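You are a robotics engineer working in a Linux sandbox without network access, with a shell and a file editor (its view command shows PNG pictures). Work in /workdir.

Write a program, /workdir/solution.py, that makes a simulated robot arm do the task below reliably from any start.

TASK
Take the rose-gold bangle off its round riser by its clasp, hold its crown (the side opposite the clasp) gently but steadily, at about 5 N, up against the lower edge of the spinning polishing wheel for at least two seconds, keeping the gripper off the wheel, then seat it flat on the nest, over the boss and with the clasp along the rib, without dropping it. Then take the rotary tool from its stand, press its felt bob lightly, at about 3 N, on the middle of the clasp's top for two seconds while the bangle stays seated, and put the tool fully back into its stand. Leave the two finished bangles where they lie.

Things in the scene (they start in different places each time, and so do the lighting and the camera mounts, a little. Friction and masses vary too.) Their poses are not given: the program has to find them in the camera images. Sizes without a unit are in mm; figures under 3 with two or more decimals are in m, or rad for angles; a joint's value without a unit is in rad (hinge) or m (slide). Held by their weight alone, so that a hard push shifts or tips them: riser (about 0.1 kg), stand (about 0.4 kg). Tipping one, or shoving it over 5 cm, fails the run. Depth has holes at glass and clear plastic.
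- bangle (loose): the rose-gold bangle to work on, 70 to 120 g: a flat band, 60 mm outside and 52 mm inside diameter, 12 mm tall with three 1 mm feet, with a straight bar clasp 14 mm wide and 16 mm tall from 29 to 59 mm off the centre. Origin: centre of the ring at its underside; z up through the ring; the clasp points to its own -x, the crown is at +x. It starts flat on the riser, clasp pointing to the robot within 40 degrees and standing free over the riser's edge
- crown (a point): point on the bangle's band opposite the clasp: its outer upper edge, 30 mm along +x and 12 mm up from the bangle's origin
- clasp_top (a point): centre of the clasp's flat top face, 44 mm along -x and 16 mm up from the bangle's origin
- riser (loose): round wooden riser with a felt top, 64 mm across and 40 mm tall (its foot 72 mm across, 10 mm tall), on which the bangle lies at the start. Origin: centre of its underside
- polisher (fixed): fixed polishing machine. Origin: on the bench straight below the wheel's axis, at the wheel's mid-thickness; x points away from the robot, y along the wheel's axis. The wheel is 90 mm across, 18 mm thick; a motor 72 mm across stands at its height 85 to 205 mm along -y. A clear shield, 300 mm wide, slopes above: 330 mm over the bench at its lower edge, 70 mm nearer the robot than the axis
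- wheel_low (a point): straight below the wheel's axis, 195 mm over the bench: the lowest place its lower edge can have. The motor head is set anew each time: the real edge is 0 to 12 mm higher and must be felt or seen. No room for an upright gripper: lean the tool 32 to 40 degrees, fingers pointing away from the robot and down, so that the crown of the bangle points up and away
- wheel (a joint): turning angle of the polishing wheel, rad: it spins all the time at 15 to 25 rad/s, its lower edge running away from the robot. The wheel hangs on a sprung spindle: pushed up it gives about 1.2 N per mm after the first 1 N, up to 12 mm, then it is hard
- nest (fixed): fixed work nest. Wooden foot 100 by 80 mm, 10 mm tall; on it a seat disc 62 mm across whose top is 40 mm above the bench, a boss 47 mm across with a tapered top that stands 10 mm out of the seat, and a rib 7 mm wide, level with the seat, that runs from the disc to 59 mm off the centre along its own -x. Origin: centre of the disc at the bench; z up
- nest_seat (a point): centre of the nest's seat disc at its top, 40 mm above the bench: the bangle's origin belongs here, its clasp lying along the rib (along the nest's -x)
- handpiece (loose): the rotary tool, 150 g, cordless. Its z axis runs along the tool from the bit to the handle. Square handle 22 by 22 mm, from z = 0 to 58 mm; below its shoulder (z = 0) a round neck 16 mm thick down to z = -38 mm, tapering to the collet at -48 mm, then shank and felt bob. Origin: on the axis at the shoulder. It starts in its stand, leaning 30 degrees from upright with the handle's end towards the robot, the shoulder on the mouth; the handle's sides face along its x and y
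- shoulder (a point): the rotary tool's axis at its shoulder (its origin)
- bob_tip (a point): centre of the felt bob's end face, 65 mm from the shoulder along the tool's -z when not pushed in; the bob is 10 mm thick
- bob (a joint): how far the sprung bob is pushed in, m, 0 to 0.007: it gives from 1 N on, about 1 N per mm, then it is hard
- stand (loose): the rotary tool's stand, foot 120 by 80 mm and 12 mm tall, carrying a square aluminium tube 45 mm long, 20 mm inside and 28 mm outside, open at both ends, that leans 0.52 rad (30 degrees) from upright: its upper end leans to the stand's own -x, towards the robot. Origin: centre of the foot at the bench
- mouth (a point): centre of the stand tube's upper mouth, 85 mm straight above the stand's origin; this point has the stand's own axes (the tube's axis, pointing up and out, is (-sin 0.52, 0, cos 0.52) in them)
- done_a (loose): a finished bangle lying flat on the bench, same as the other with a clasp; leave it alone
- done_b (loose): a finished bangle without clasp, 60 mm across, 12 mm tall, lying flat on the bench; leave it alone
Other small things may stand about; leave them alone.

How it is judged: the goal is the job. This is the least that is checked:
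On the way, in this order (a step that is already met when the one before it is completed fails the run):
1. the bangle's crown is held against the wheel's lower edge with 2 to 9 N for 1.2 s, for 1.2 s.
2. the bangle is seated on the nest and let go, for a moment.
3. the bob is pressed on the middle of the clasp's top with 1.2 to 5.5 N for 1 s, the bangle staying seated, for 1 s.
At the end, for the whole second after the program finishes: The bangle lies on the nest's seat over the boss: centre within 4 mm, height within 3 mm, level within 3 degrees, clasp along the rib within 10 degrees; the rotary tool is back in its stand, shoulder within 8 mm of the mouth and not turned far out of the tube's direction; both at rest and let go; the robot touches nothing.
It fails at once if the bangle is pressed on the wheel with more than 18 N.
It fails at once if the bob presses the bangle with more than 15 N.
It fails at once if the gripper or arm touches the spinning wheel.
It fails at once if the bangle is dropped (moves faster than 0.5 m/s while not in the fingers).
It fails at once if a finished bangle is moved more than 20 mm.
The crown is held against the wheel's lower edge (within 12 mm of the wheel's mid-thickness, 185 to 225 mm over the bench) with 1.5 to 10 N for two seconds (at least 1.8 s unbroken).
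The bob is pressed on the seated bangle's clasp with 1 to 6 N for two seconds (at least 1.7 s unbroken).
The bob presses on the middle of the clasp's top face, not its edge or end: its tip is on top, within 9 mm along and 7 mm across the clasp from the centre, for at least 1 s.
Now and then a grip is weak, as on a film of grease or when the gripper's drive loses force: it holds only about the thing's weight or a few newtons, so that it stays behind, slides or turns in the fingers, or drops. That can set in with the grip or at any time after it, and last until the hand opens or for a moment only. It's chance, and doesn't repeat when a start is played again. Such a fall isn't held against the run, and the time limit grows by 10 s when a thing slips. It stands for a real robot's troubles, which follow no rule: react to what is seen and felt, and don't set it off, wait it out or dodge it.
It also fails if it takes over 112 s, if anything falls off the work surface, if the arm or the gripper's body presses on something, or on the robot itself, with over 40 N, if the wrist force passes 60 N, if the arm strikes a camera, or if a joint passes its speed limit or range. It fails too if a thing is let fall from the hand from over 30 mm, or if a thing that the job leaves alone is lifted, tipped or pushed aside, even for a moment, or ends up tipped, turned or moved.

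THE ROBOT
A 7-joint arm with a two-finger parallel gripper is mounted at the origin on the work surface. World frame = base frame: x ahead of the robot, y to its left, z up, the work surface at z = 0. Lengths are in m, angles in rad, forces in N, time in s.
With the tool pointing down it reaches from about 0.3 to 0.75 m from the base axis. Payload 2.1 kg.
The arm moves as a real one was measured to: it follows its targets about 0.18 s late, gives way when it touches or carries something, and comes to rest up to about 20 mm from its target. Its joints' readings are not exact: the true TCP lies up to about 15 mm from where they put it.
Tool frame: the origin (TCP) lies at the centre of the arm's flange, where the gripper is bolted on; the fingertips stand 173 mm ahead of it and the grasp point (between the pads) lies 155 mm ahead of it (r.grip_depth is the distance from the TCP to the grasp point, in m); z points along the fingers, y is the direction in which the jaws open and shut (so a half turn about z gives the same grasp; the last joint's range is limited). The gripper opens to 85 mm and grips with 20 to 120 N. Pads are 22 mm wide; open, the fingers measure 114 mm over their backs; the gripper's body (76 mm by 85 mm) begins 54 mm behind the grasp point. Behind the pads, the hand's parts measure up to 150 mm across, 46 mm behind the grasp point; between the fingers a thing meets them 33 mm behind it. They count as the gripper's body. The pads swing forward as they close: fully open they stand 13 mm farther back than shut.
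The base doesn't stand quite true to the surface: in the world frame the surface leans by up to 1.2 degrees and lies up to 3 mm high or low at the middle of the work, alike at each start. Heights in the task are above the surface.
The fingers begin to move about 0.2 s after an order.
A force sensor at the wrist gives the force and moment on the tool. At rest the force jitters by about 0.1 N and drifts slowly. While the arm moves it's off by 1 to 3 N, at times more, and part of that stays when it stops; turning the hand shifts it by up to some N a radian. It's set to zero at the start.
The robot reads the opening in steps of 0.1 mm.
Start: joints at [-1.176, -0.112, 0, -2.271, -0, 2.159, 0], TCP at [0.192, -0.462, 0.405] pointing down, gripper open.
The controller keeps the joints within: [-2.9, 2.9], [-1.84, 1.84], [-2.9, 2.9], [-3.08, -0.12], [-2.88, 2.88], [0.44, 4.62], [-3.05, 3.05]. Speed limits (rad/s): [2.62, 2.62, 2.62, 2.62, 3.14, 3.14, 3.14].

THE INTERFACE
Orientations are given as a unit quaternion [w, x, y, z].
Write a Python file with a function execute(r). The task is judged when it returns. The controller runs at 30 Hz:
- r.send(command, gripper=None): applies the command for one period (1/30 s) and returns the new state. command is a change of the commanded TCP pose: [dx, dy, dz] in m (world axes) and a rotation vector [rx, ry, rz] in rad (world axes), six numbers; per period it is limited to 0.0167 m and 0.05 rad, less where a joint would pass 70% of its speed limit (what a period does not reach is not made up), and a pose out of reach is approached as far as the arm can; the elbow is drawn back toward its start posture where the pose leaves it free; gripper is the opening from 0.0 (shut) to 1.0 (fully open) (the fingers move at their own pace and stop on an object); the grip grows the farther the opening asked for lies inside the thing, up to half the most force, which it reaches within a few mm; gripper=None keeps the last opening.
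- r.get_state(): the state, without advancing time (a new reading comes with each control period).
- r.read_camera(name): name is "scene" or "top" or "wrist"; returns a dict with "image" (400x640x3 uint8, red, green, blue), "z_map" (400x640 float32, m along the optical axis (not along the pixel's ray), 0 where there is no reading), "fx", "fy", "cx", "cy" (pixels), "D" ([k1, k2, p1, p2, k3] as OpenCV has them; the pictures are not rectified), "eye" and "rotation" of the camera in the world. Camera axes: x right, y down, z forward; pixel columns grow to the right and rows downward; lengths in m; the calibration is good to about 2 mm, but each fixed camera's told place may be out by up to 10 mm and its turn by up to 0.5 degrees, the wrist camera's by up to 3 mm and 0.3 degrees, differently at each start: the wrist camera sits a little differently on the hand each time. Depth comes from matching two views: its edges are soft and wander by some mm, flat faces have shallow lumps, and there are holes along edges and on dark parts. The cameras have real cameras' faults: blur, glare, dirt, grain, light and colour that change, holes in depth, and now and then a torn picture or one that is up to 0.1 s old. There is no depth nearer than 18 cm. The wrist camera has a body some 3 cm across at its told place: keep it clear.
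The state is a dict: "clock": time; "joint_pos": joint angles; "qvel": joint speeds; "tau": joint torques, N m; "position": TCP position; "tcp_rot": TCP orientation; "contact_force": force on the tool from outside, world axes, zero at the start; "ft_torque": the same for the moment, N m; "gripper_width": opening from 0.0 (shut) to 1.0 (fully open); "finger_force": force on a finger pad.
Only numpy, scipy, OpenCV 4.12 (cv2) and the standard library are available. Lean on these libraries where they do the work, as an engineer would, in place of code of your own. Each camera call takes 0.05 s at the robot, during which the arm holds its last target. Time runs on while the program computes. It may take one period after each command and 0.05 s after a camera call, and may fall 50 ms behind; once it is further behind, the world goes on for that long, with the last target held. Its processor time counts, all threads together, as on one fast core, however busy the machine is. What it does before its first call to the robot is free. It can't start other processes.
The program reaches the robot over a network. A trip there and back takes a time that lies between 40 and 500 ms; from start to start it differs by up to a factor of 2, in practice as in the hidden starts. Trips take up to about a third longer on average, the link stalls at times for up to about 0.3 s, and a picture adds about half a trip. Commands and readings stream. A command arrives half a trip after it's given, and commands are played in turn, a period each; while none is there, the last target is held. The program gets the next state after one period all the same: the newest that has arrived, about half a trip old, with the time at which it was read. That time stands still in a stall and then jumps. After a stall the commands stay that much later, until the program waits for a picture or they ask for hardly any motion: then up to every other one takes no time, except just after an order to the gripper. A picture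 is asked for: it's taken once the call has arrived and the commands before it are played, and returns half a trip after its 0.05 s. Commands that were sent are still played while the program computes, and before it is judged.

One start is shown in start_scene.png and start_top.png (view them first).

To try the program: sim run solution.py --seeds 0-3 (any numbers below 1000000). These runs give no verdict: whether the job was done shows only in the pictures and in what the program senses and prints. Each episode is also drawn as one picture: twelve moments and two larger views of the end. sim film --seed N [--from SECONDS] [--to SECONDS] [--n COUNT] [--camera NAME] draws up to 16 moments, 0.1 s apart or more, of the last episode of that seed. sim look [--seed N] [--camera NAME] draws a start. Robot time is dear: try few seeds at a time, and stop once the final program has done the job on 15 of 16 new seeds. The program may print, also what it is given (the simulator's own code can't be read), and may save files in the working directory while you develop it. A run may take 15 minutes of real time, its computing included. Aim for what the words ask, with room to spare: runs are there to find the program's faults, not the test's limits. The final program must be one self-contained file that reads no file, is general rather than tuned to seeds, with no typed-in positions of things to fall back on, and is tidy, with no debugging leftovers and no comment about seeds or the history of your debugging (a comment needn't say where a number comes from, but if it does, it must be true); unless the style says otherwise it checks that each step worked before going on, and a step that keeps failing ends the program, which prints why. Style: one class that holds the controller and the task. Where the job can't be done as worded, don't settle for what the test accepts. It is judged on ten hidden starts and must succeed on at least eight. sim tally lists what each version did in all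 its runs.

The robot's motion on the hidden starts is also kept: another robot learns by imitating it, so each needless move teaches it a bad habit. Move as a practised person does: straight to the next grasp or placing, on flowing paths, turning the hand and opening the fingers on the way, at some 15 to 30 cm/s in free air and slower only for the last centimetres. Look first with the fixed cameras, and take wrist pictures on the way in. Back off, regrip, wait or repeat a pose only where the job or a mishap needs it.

View /workdir/start_scene.png

View /workdir/start_top.png

```bash
cd /workdir; ls -la; sim --help; sim run --help; sim film --help; sim look --help; nproc; python3 -c "import numpy,scipy,cv2;print(numpy.__version__,scipy.__version__,cv2.__version__)"; python3 -c "import matplotlib"
```

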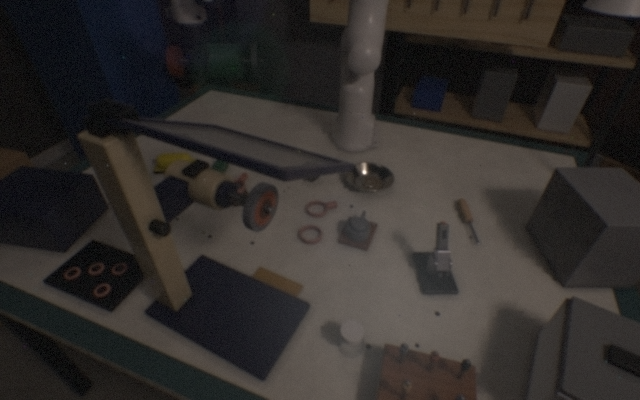

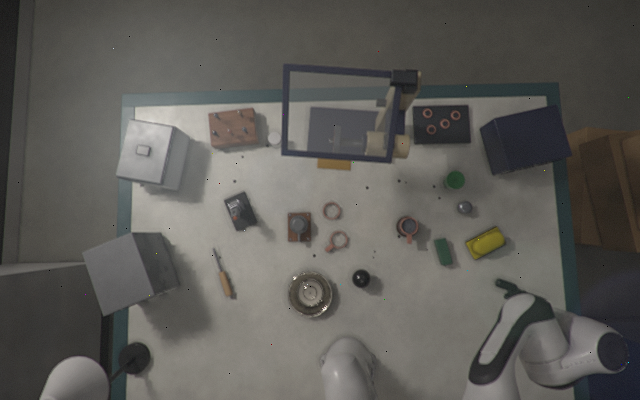

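```text
total 688
drwxr-xr-x  3 agent agent   4096 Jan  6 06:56 .
drwxr-xr-x 23 root  root    4096 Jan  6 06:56 ..
drwxr-xr-x  2 agent agent   4096 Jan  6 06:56 pics
-rw-r--r--  1 agent agent 350972 Jan  1  1970 start_scene.png
-rw-r--r--  1 agent agent 338775 Jan  1  1970 start_top.png
usage: sim [-h] {run,look,film,tally} ...

positional arguments:
  {run,look,film,tally}

options:
  -h, --help            show this help message and exit
usage: sim run [-h] [--seeds SEEDS] [--film] program

positional arguments:
  program

options:
  -h, --help     show this help message and exit
  --seeds SEEDS
  --film
usage: sim film [-h] [--seed SEED] [--from START] [--to STOP] [--n N]
                [--camera CAMERA]

options:
  -h, --help       show this help message and exit
  --seed SEED
  --from START
  --to STOP
  --n N
  --camera CAMERA
usage: sim look [-h] [--seed SEED] [--camera CAMERA]

options:
  -h, --help       show this help message and exit
  --seed SEED
  --camera CAMERA
4
2.3.5 1.16.1 4.12.0
Traceback (most recent call last):
  File "<string>", line 1, in <module>
    import matplotlib
ModuleNotFoundError: No module named 'matplotlib'
```

```bash
cd /workdir; mkdir -p data dev; cat > dev/grab.py <<'E'
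import pickle, numpy as np, time, os, glob
def execute(r):
    out={}
    print(r.grip_depth, [a for a in dir(r) if not a.startswith('_')])
    s=r.get_state(); print(s)
    for n in ['top','scene','wrist','top','scene']:
        c=r.read_camera(n); out.setdefault(n,[]).append(c)
        print(n,r.get_state()['clock'],{k:v for k,v in c.items() if k not in('image','z_map')})
    out['s']=s
    k=len(glob.glob('/workdir/data/grab*.pkl'))
    pickle.dump(out,open('/workdir/data/grab%d.pkl'%k,'wb'))
E
time sim run dev/grab.py --seeds 0-0; ls pics data; sim tally
```

```text
seed 0: ran (3.52 s, 0.28 s of it while the program computed)
  peaks (forces smoothed over 0.04 s; joint_speed as a share of its limit): {'wrist_N': 0.05, 'joint_speed': 0.0}
  printed:
    0.1547 ['MotionError', 'get_state', 'grip_depth', 'read_camera', 'send']
    {'clock': 0.0, 'joint_pos': array([-1.17600861e+00, -1.11954723e-01,  1.66344658e-05, -2.27327788e+00,
           -1.08692572e-07,  2.15919781e+00,  1.64544331e-05]), 'qvel': array([-9.47030898e-04, -2.16686107e-04, -9.03343192e-04,  2.10424789e-04,
            4.07002553e-04,  1.66293897e-03,  5.33083900e-05]), 'tau': array([-1.91826196e-01, -2.67835239e+01, -3.01562775e-01,  2.31520108e+01,
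            6.62123956e-01,  2.46430489e+00, -2.73131714e-03]), 'position': array([ 0.1920664 , -0.46094197,  0.40376962]), 'tcp_rot': array([-5.88640967e-04,  8.32048919e-01, -5.54701241e-01, -8.84746386e-04]), 'contact_force': array([0., 0., 0.]), 'ft_torque': array([-0.00201765, -0.00130509, -0.00303486]), 'finger_force': 0.0, 'gripper_width': 0.9993208430913348}
    top 0.5417 {'fx': 366.73, 'fy': 366.79, 'cx': 320.78, 'cy': 191.74, 'D': array([-3.283e-02,  3.659e-02, -2.300e-04,  3.000e-05, -1.260e-02]), 'eye': array([0.42000364, 0.07203587, 1.29316926]), 'rotation': array([ 0.04020378, -0.70234933,  0.70970042, -0.03760851])}
    scene 0.9167 {'fx': 358.1666666666667, 'fy': 358.00000000000006, 'cx': 320.3333333333333, 'cy': 199.83333333333334, 'D': array([-0.028 ,  0.0185,  0.    ,  0.    ,  0.    ]), 'eye': array([1.09875393, 0.2862222 , 0.68942074]), 'rotation': array([-0.24094426,  0.5225828 ,  0.74783636, -0.33104962])}
    wrist 1.3 {'fx': 392.58, 'fy': 391.55, 'cx': 317.41, 'cy': 202.84, 'D': array([-5.113e-02,  5.475e-02, -3.000e-05,  4.200e-04, -1.768e-02]), 'eye': array([ 0.13933092, -0.39595559,  0.37384882]), 'rotation': array([0.1549162 , 0.96828755, 0.19368439, 0.03010883])}
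    top 1.675 {'fx': 366.73, 'fy': 366.79, 'cx': 320.78, 'cy': 191.74, 'D': array([-3.283e-02,  3.659e-02, -2.300e-04,  3.000e-05, -1.260e-02]), 'eye': array([0.42000364, 0.07203587, 1.29316926]), 'rotation': array([ 0.04020378, -0.70234933,  0.70970042, -0.03760851])}
    scene 2.1 {'fx': 358.1666666666667, 'fy': 358.00000000000006, 'cx': 320.3333333333333, 'cy': 199.83333333333334, 'D': array([-0.028 ,  0.0185,  0.    ,  0.    ,  0.    ]), 'eye': array([1.09875393, 0.2862222 , 0.68942074]), 'rotation': array([-0.24094426,  0.5225828 ,  0.74783636, -0.33104962])}
1 run
data:
grab0.pkl

pics:
version 1, dev/grab.py: 1 runs, on seeds 0; peak wrist force 0 N, highest fall 0 mm, largest shift of a thing to be left alone 0 mm
The program as it stands hasn't run.

real	0m48.196s
user	0m0.038s
sys	0m0.022s
```

```bash
cd /workdir; cat > dev/v.py <<'E'
import pickle,cv2,numpy as np,sys
d=pickle.load(open('data/grab0.pkl','rb'))
for n in ['top','scene','wrist']:
    c=d[n][0]
    z=c['z_map']; print(n,z[z>0].min(),z.max(),(z==0).mean())
    zz=cv2.applyColorMap(np.clip((z-np.percentile(z[z>0],2))/(np.percentile(z,80)-np.percentile(z[z>0],2))*255,0,255).astype(np.uint8),cv2.COLORMAP_TURBO); zz[z==0]=0
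    cv2.imwrite(f'data/{n}.png',cv2.resize(np.vstack([c['image'][...,::-1],zz]),None,fx=1.6,fy=1.6))
E
python3 dev/v.py; time sim run dev/grab.py --seeds 1-7 | grep -E "seed|top|scene"; ls pics
```

View /workdir/data/top.png

View /workdir/data/scene.png

View /workdir/data/wrist.png

```text
top 0.5905545 2.2215068 0.12428125
scene 0.40004307 3.6682487 0.13010546875
wrist 0.32661855 0.46321297 0.23247265625
seed 1: ran (3.39 s, 0.28 s of it while the program computed)
    top 0.5417 {'fx': 366.73, 'fy': 366.79, 'cx': 320.78, 'cy': 191.74, 'D': array([-3.283e-02,  3.659e-02, -2.300e-04,  3.000e-05, -1.260e-02]), 'eye': array([0.39746972, 0.08401354, 1.31102154]), 'rotation': array([ 0.04601973, -0.69852524,  0.71305814, -0.03863635])}
    scene 0.9 {'fx': 358.1666666666667, 'fy': 358.00000000000006, 'cx': 320.3333333333333, 'cy': 199.83333333333334, 'D': array([-0.028 ,  0.0185,  0.    ,  0.    ,  0.    ]), 'eye': array([1.10346889, 0.26622469, 0.64711818]), 'rotation': array([-0.25454681,  0.5377841 ,  0.73113226, -0.333826  ])}
    top 1.625 {'fx': 366.73, 'fy': 366.79, 'cx': 320.78, 'cy': 191.74, 'D': array([-3.283e-02,  3.659e-02, -2.300e-04,  3.000e-05, -1.260e-02]), 'eye': array([0.39746972, 0.08401354, 1.31102154]), 'rotation': array([ 0.04601973, -0.69852524,  0.71305814, -0.03863635])}
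    scene 1.9667 {'fx': 358.1666666666667, 'fy': 358.00000000000006, 'cx': 320.3333333333333, 'cy': 199.83333333333334, 'D': array([-0.028 ,  0.0185,  0.    ,  0.    ,  0.    ]), 'eye': array([1.10346889, 0.26622469, 0.64711818]), 'rotation': array([-0.25454681,  0.5377841 ,  0.73113226, -0.333826  ])}
seed 2: ran (3.57 s, 0.4 s of it while the program computed)
    top 0.675 {'fx': 366.73, 'fy': 366.79, 'cx': 320.78, 'cy': 191.74, 'D': array([-3.283e-02,  3.659e-02, -2.300e-04,  3.000e-05, -1.260e-02]), 'eye': array([0.41236111, 0.09899811, 1.32095544]), 'rotation': array([-0.03468013,  0.7111205 , -0.70057857,  0.04790178])}
    scene 1.025 {'fx': 358.1666666666667, 'fy': 358.00000000000006, 'cx': 320.3333333333333, 'cy': 199.83333333333334, 'D': array([-0.028 ,  0.0185,  0.    ,  0.    ,  0.    ]), 'eye': array([1.11686244, 0.29570838, 0.67136116]), 'rotation': array([-0.23405437,  0.52207693,  0.74445379, -0.34415518])}
    top 1.7833 {'fx': 366.73, 'fy': 366.79, 'cx': 320.78, 'cy': 191.74, 'D': array([-3.283e-02,  3.659e-02, -2.300e-04,  3.000e-05, -1.260e-02]), 'eye': array([0.41236111, 0.09899811, 1.32095544]), 'rotation': array([-0.03468013,  0.7111205 , -0.70057857,  0.04790178])}
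    scene 2.1667 {'fx': 358.1666666666667, 'fy': 358.00000000000006, 'cx': 320.3333333333333, 'cy': 199.83333333333334, 'D': array([-0.028 ,  0.0185,  0.    ,  0.    ,  0.    ]), 'eye': array([1.11686244, 0.29570838, 0.67136116]), 'rotation': array([-0.23405437,  0.52207693,  0.74445379, -0.34415518])}
seed 3: ran (3.95 s, 0.17 s of it while the program computed)
    top 0.525 {'fx': 366.73, 'fy': 366.79, 'cx': 320.78, 'cy': 191.74, 'D': array([-3.283e-02,  3.659e-02, -2.300e-04,  3.000e-05, -1.260e-02]), 'eye': array([0.42492518, 0.0824486 , 1.32098168]), 'rotation': array([-0.03455699,  0.71454984, -0.69826422,  0.02552305])}
    scene 1.0833 {'fx': 358.1666666666667, 'fy': 358.00000000000006, 'cx': 320.3333333333333, 'cy': 199.83333333333334, 'D': array([-0.028 ,  0.0185,  0.    ,  0.    ,  0.    ]), 'eye': array([1.11738092, 0.28116208, 0.67284267]), 'rotation': array([-0.23795595,  0.5276115 ,  0.74202752, -0.33822808])}
    top 2.025 {'fx': 366.73, 'fy': 366.79, 'cx': 320.78, 'cy': 191.74, 'D': array([-3.283e-02,  3.659e-02, -2.300e-04,  3.000e-05, -1.260e-02]), 'eye': array([0.42492518, 0.0824486 , 1.32098168]), 'rotation': array([-0.03455699,  0.71454984, -0.69826422,  0.02552305])}
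    scene 2.5083 {'fx': 358.1666666666667, 'fy': 358.00000000000006, 'cx': 320.3333333333333, 'cy': 199.83333333333334, 'D': array([-0.028 ,  0.0185,  0.    ,  0.    ,  0.    ]), 'eye': array([1.11738092, 0.28116208, 0.67284267]), 'rotation': array([-0.23795595,  0.5276115 ,  0.74202752, -0.33822808])}
seed 4: ran (3.88 s, 0.28 s of it while the program computed)
    top 0.5833 {'fx': 366.73, 'fy': 366.79, 'cx': 320.78, 'cy': 191.74, 'D': array([-3.283e-02,  3.659e-02, -2.300e-04,  3.000e-05, -1.260e-02]), 'eye': array([0.39933881, 0.07032048, 1.31259031]), 'rotation': array([-0.05091202,  0.70860327, -0.70286055,  0.03572699])}
    scene 0.9917 {'fx': 358.1666666666667, 'fy': 358.00000000000006, 'cx': 320.3333333333333, 'cy': 199.83333333333334, 'D': array([-0.028 ,  0.0185,  0.    ,  0.    ,  0.    ]), 'eye': array([1.11451069, 0.3050142 , 0.67603445]), 'rotation': array([-0.24970321,  0.52914597,  0.73261115, -0.34775529])}
    top 2.0083 {'fx': 366.73, 'fy': 366.79, 'cx': 320.78, 'cy': 191.74, 'D': array([-3.283e-02,  3.659e-02, -2.300e-04,  3.000e-05, -1.260e-02]), 'eye': array([0.39933881, 0.07032048, 1.31259031]), 'rotation': array([-0.05091202,  0.70860327, -0.70286055,  0.03572699])}
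    scene 2.4167 {'fx': 358.1666666666667, 'fy': 358.00000000000006, 'cx': 320.3333333333333, 'cy': 199.83333333333334, 'D': array([-0.028 ,  0.0185,  0.    ,  0.    ,  0.    ]), 'eye': array([1.11451069, 0.3050142 , 0.67603445]), 'rotation': array([-0.24970321,  0.52914597,  0.73261115, -0.34775529])}
seed 5: ran (3.63 s)
    top 0.4583 {'fx': 366.73, 'fy': 366.79, 'cx': 320.78, 'cy': 191.74, 'D': array([-3.283e-02,  3.659e-02, -2.300e-04,  3.000e-05, -1.260e-02]), 'eye': array([0.40954269, 0.0946066 , 1.30162673]), 'rotation': array([ 0.03325742, -0.69959559,  0.7125323 , -0.04192476])}
    scene 0.9167 {'fx': 358.1666666666667, 'fy': 358.00000000000006, 'cx': 320.3333333333333, 'cy': 199.83333333333334, 'D': array([-0.028 ,  0.0185,  0.    ,  0.    ,  0.    ]), 'eye': array([1.10706583, 0.27663856, 0.6736112 ]), 'rotation': array([-0.24443459,  0.51512822,  0.74953773, -0.33628536])}
    top 1.7667 {'fx': 366.73, 'fy': 366.79, 'cx': 320.78, 'cy': 191.74, 'D': array([-3.283e-02,  3.659e-02, -2.300e-04,  3.000e-05, -1.260e-02]), 'eye': array([0.40954269, 0.0946066 , 1.30162673]), 'rotation': array([ 0.03325742, -0.69959559,  0.7125323 , -0.04192476])}
    scene 2.1917 {'fx': 358.1666666666667, 'fy': 358.00000000000006, 'cx': 320.3333333333333, 'cy': 199.83333333333334, 'D': array([-0.028 ,  0.0185,  0.    ,  0.    ,  0.    ]), 'eye': array([1.10706583, 0.27663856, 0.6736112 ]), 'rotation': array([-0.24443459,  0.51512822,  0.74953773, -0.33628536])}
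seed 6: ran (3.16 s)
    top 0.2167 {'fx': 366.73, 'fy': 366.79, 'cx': 320.78, 'cy': 191.74, 'D': array([-3.283e-02,  3.659e-02, -2.300e-04,  3.000e-05, -1.260e-02]), 'eye': array([0.4349168 , 0.06957648, 1.30686494]), 'rotation': array([-0.03435868,  0.71130149, -0.70126068,  0.03321354])}
    scene 0.6 {'fx': 358.1666666666667, 'fy': 358.00000000000006, 'cx': 320.3333333333333, 'cy': 199.83333333333334, 'D': array([-0.028 ,  0.0185,  0.    ,  0.    ,  0.    ]), 'eye': array([1.10139421, 0.28383944, 0.68139113]), 'rotation': array([-0.24221553,  0.53282579,  0.7402015 , -0.33095326])}
    top 1.425 {'fx': 366.73, 'fy': 366.79, 'cx': 320.78, 'cy': 191.74, 'D': array([-3.283e-02,  3.659e-02, -2.300e-04,  3.000e-05, -1.260e-02]), 'eye': array([0.4349168 , 0.06957648, 1.30686494]), 'rotation': array([-0.03435868,  0.71130149, -0.70126068,  0.03321354])}
    scene 1.7583 {'fx': 358.1666666666667, 'fy': 358.00000000000006, 'cx': 320.3333333333333, 'cy': 199.83333333333334, 'D': array([-0.028 ,  0.0185,  0.    ,  0.    ,  0.    ]), 'eye': array([1.10139421, 0.28383944, 0.68139113]), 'rotation': array([-0.24221553,  0.53282579,  0.7402015 , -0.33095326])}
seed 7: ran (3.4 s, 0.34 s of it while the program computed)
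    top 0.5917 {'fx': 366.73, 'fy': 366.79, 'cx': 320.78, 'cy': 191.74, 'D': array([-3.283e-02,  3.659e-02, -2.300e-04,  3.000e-05, -1.260e-02]), 'eye': array([0.39332816, 0.07256041, 1.29598712]), 'rotation': array([-0.05214228,  0.71631953, -0.69481754,  0.03736446])}
    scene 0.9 {'fx': 358.1666666666667, 'fy': 358.00000000000006, 'cx': 320.3333333333333, 'cy': 199.83333333333334, 'D': array([-0.028 ,  0.0185,  0.    ,  0.    ,  0.    ]), 'eye': array([1.09212065, 0.27258763, 0.64775771]), 'rotation': array([-0.2404    ,  0.53171368,  0.73509118, -0.34515122])}
    top 1.65 {'fx': 366.73, 'fy': 366.79, 'cx': 320.78, 'cy': 191.74, 'D': array([-3.283e-02,  3.659e-02, -2.300e-04,  3.000e-05, -1.260e-02]), 'eye': array([0.39332816, 0.07256041, 1.29598712]), 'rotation': array([-0.05214228,  0.71631953, -0.69481754,  0.03736446])}
    scene 2.0167 {'fx': 358.1666666666667, 'fy': 358.00000000000006, 'cx': 320.3333333333333, 'cy': 199.83333333333334, 'D': array([-0.028 ,  0.0185,  0.    ,  0.    ,  0.    ]), 'eye': array([1.09212065, 0.27258763, 0.64775771]), 'rotation': array([-0.2404    ,  0.53171368,  0.73509118, -0.34515122])}

real	1m37.650s
user	0m0.046s
sys	0m0.016s
```

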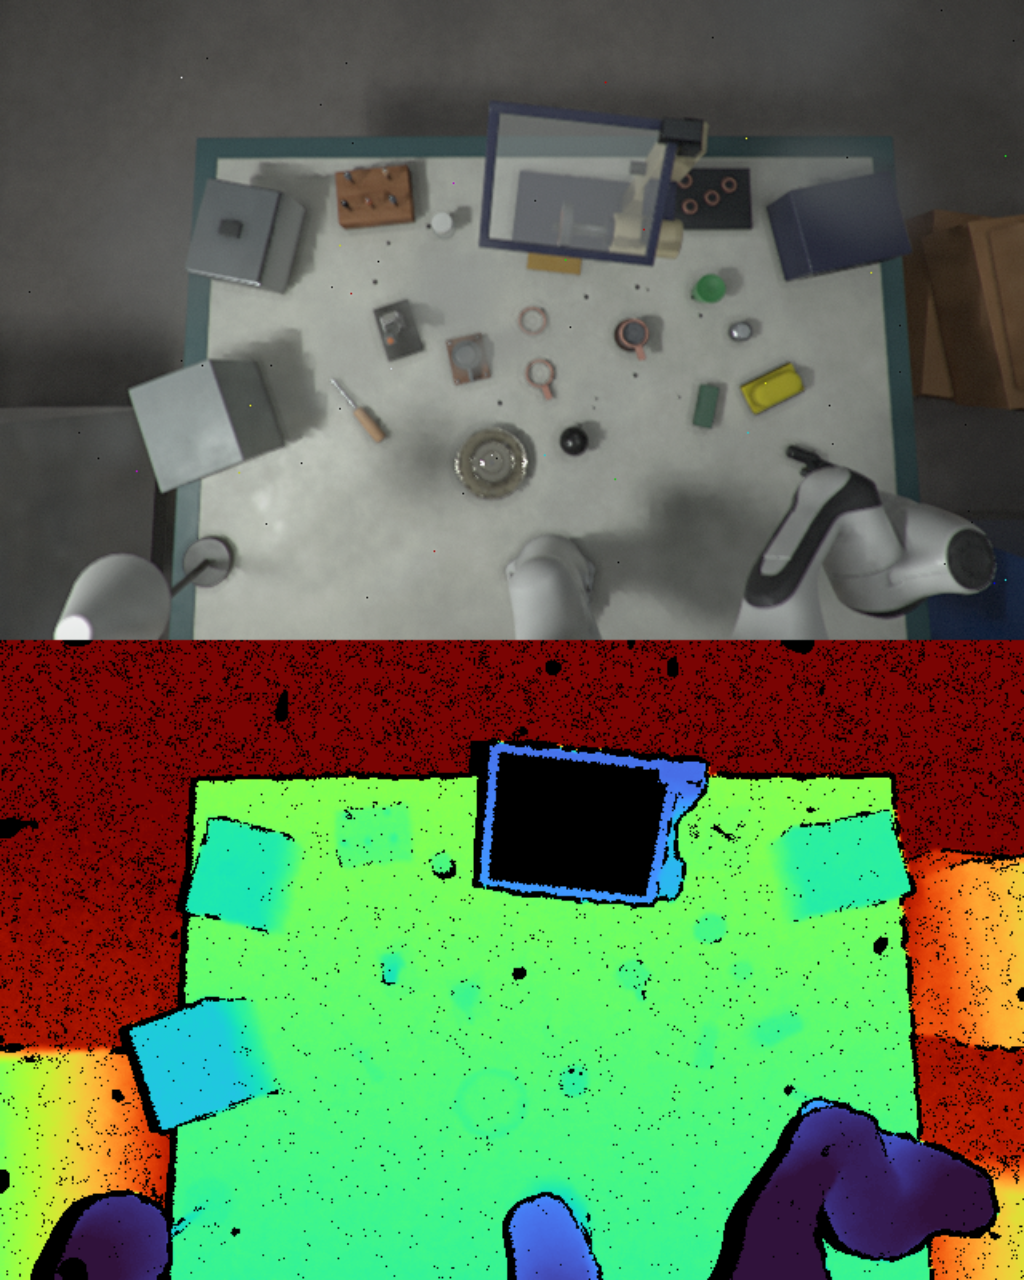

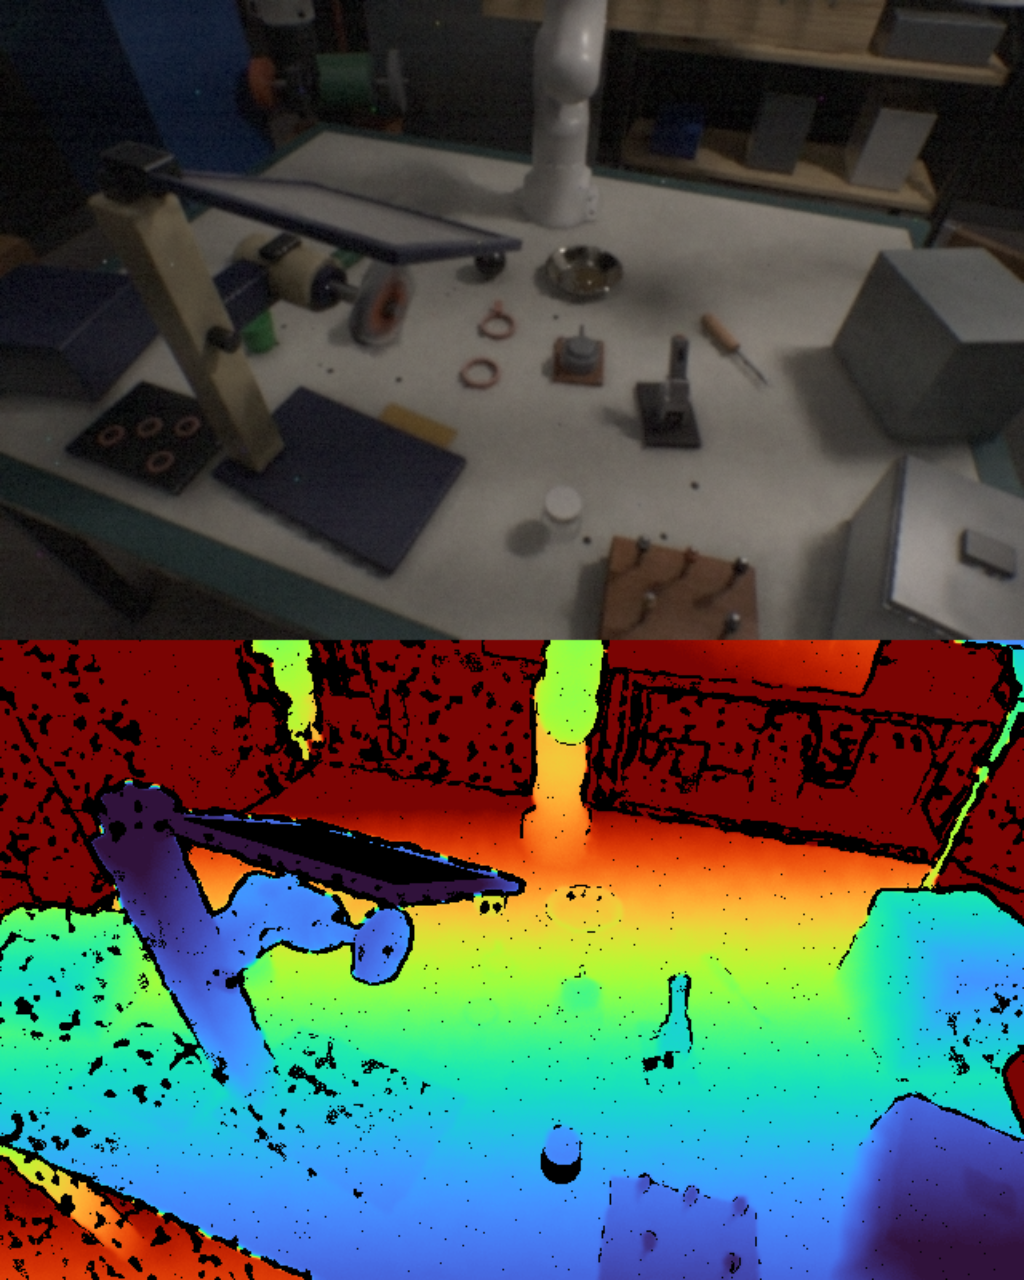

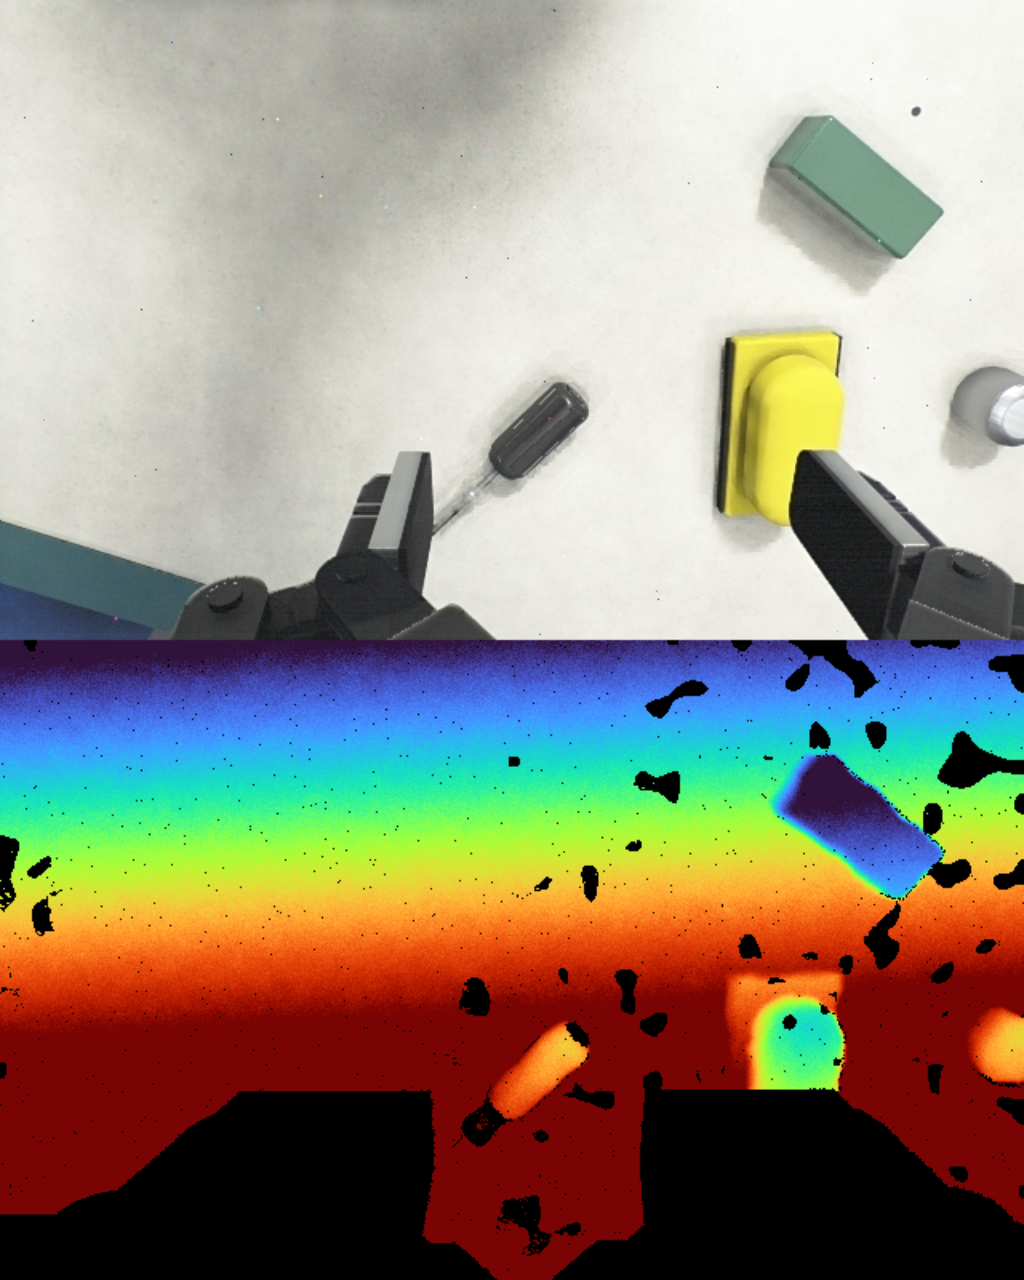

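```bash
cd /workdir; cat > dev/common.py <<'E'
import pickle,cv2,numpy as np
from scipy.spatial.transform import Rotation as Rot
def Rq(q): return Rot.from_quat(q,scalar_first=True).as_matrix()
def K(c): return np.array([[c['fx'],0,c['cx']],[0,c['fy'],c['cy']],[0,0,1]])
def cloud(c):
    u,v=np.meshgrid(np.arange(640.),np.arange(400.))
    xy=cv2.undistortPoints(np.stack([u,v],-1).reshape(-1,1,2),K(c),np.array(c['D'])).reshape(400,640,2)
    r=np.dstack([xy,np.ones((400,640))])
    P=(r*c['z_map'][...,None])@Rq(c['rotation']).T+c['eye']
    P[c['z_map']==0]=np.nan
    return P
def proj(c,P):
    p=(np.asarray(P,float).reshape(-1,3)-c['eye'])@Rq(c['rotation'])
    return cv2.projectPoints(p,np.zeros(3),np.zeros(3),K(c),np.array(c['D']))[0].reshape(-1,2)
def plane(P):
    p=P.reshape(-1,3); p=p[(p[:,0]>.2)&(p[:,0]<.8)&(abs(p[:,1])<.45)&(abs(p[:,2])<.04)]
    A=np.c_[p[:,0]-.5,p[:,1],np.ones(len(p))]; m=np.ones(len(p),bool)
    for t in [.015,.008,.005,.004]:
        w=np.linalg.lstsq(A[m],p[m,2],rcond=None)[0]; m=abs(A@w-p[:,2])<t
    return w,np.std((A@w-p[:,2])[m])
E
cat > dev/v2.py <<'E'
import sys; sys.path.insert(0,'dev')
from common import *
rows=[];sc=[]
for k in range(8):
    d=pickle.load(open(f'data/grab{k}.pkl','rb'))
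    c=d['top'][0];P=cloud(c);w,s=plane(P)
    print(k,w.round(4),round(s,4),plane(cloud(d['scene'][0]))[0].round(4))
    h=P[...,2]-(w[0]*(P[...,0]-.5)+w[1]*P[...,1]+w[2])
    hh=cv2.applyColorMap(np.clip(np.nan_to_num(h+.01)/.14*255,0,255).astype(np.uint8),cv2.COLORMAP_TURBO);hh[np.isnan(h)]=0
    sl=np.s_[50:320,190:510]
    rows.append(cv2.resize(np.hstack([c['image'][...,::-1][sl],hh[sl]]),None,fx=1.5,fy=1.5,interpolation=cv2.INTER_CUBIC))
    sc.append(d['scene'][0]['image'][...,::-1])
cv2.imwrite('data/a.png',np.vstack([np.hstack(rows[i:i+2]) for i in range(0,8,2)]))
cv2.imwrite('data/b.png',np.vstack([np.hstack(sc[i:i+2]) for i in range(0,8,2)]))
s=d['s'];c=d['wrist'][0];R=Rq(s['tcp_rot'])
print(R.round(3),R.T@(c['eye']-s['position']),(R.T@Rq(c['rotation'])).round(3))
E
python3 dev/v2.py
```

View /workdir/data/a.png

View /workdir/data/b.png

```text
0 [0.0021 0.0071 0.0012] 0.0022 [-0.      0.0088  0.0081]
1 [ 0.003   0.0069 -0.0082] 0.0022 [0.0017 0.0056 0.0084]
2 [0.0079 0.007  0.0125] 0.0022 [ 0.0072  0.0118 -0.0046]
3 [0.0024 0.0134 0.0011] 0.0022 [ 0.008   0.0075 -0.0022]
4 [0.0045 0.0001 0.0035] 0.0022 [ 0.0099 -0.0005 -0.0015]
5 [0.0048 0.0066 0.0007] 0.0022 [ 0.001  -0.      0.0077]
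6 [0.0122 0.0054 0.0023] 0.0022 [0.0025 0.0042 0.0009]
7 [ 0.0049 -0.0012  0.0004] 0.0022 [0.0073 0.0047 0.0018]
[[ 0.385 -0.923 -0.001]
 [-0.923 -0.385  0.002]
 [-0.002  0.    -1.   ]] [-0.08020897  0.02367345  0.03009076] [[ 0.     0.95   0.314]
 [-1.    -0.     0.002]
 [ 0.002 -0.314  0.95 ]]
```

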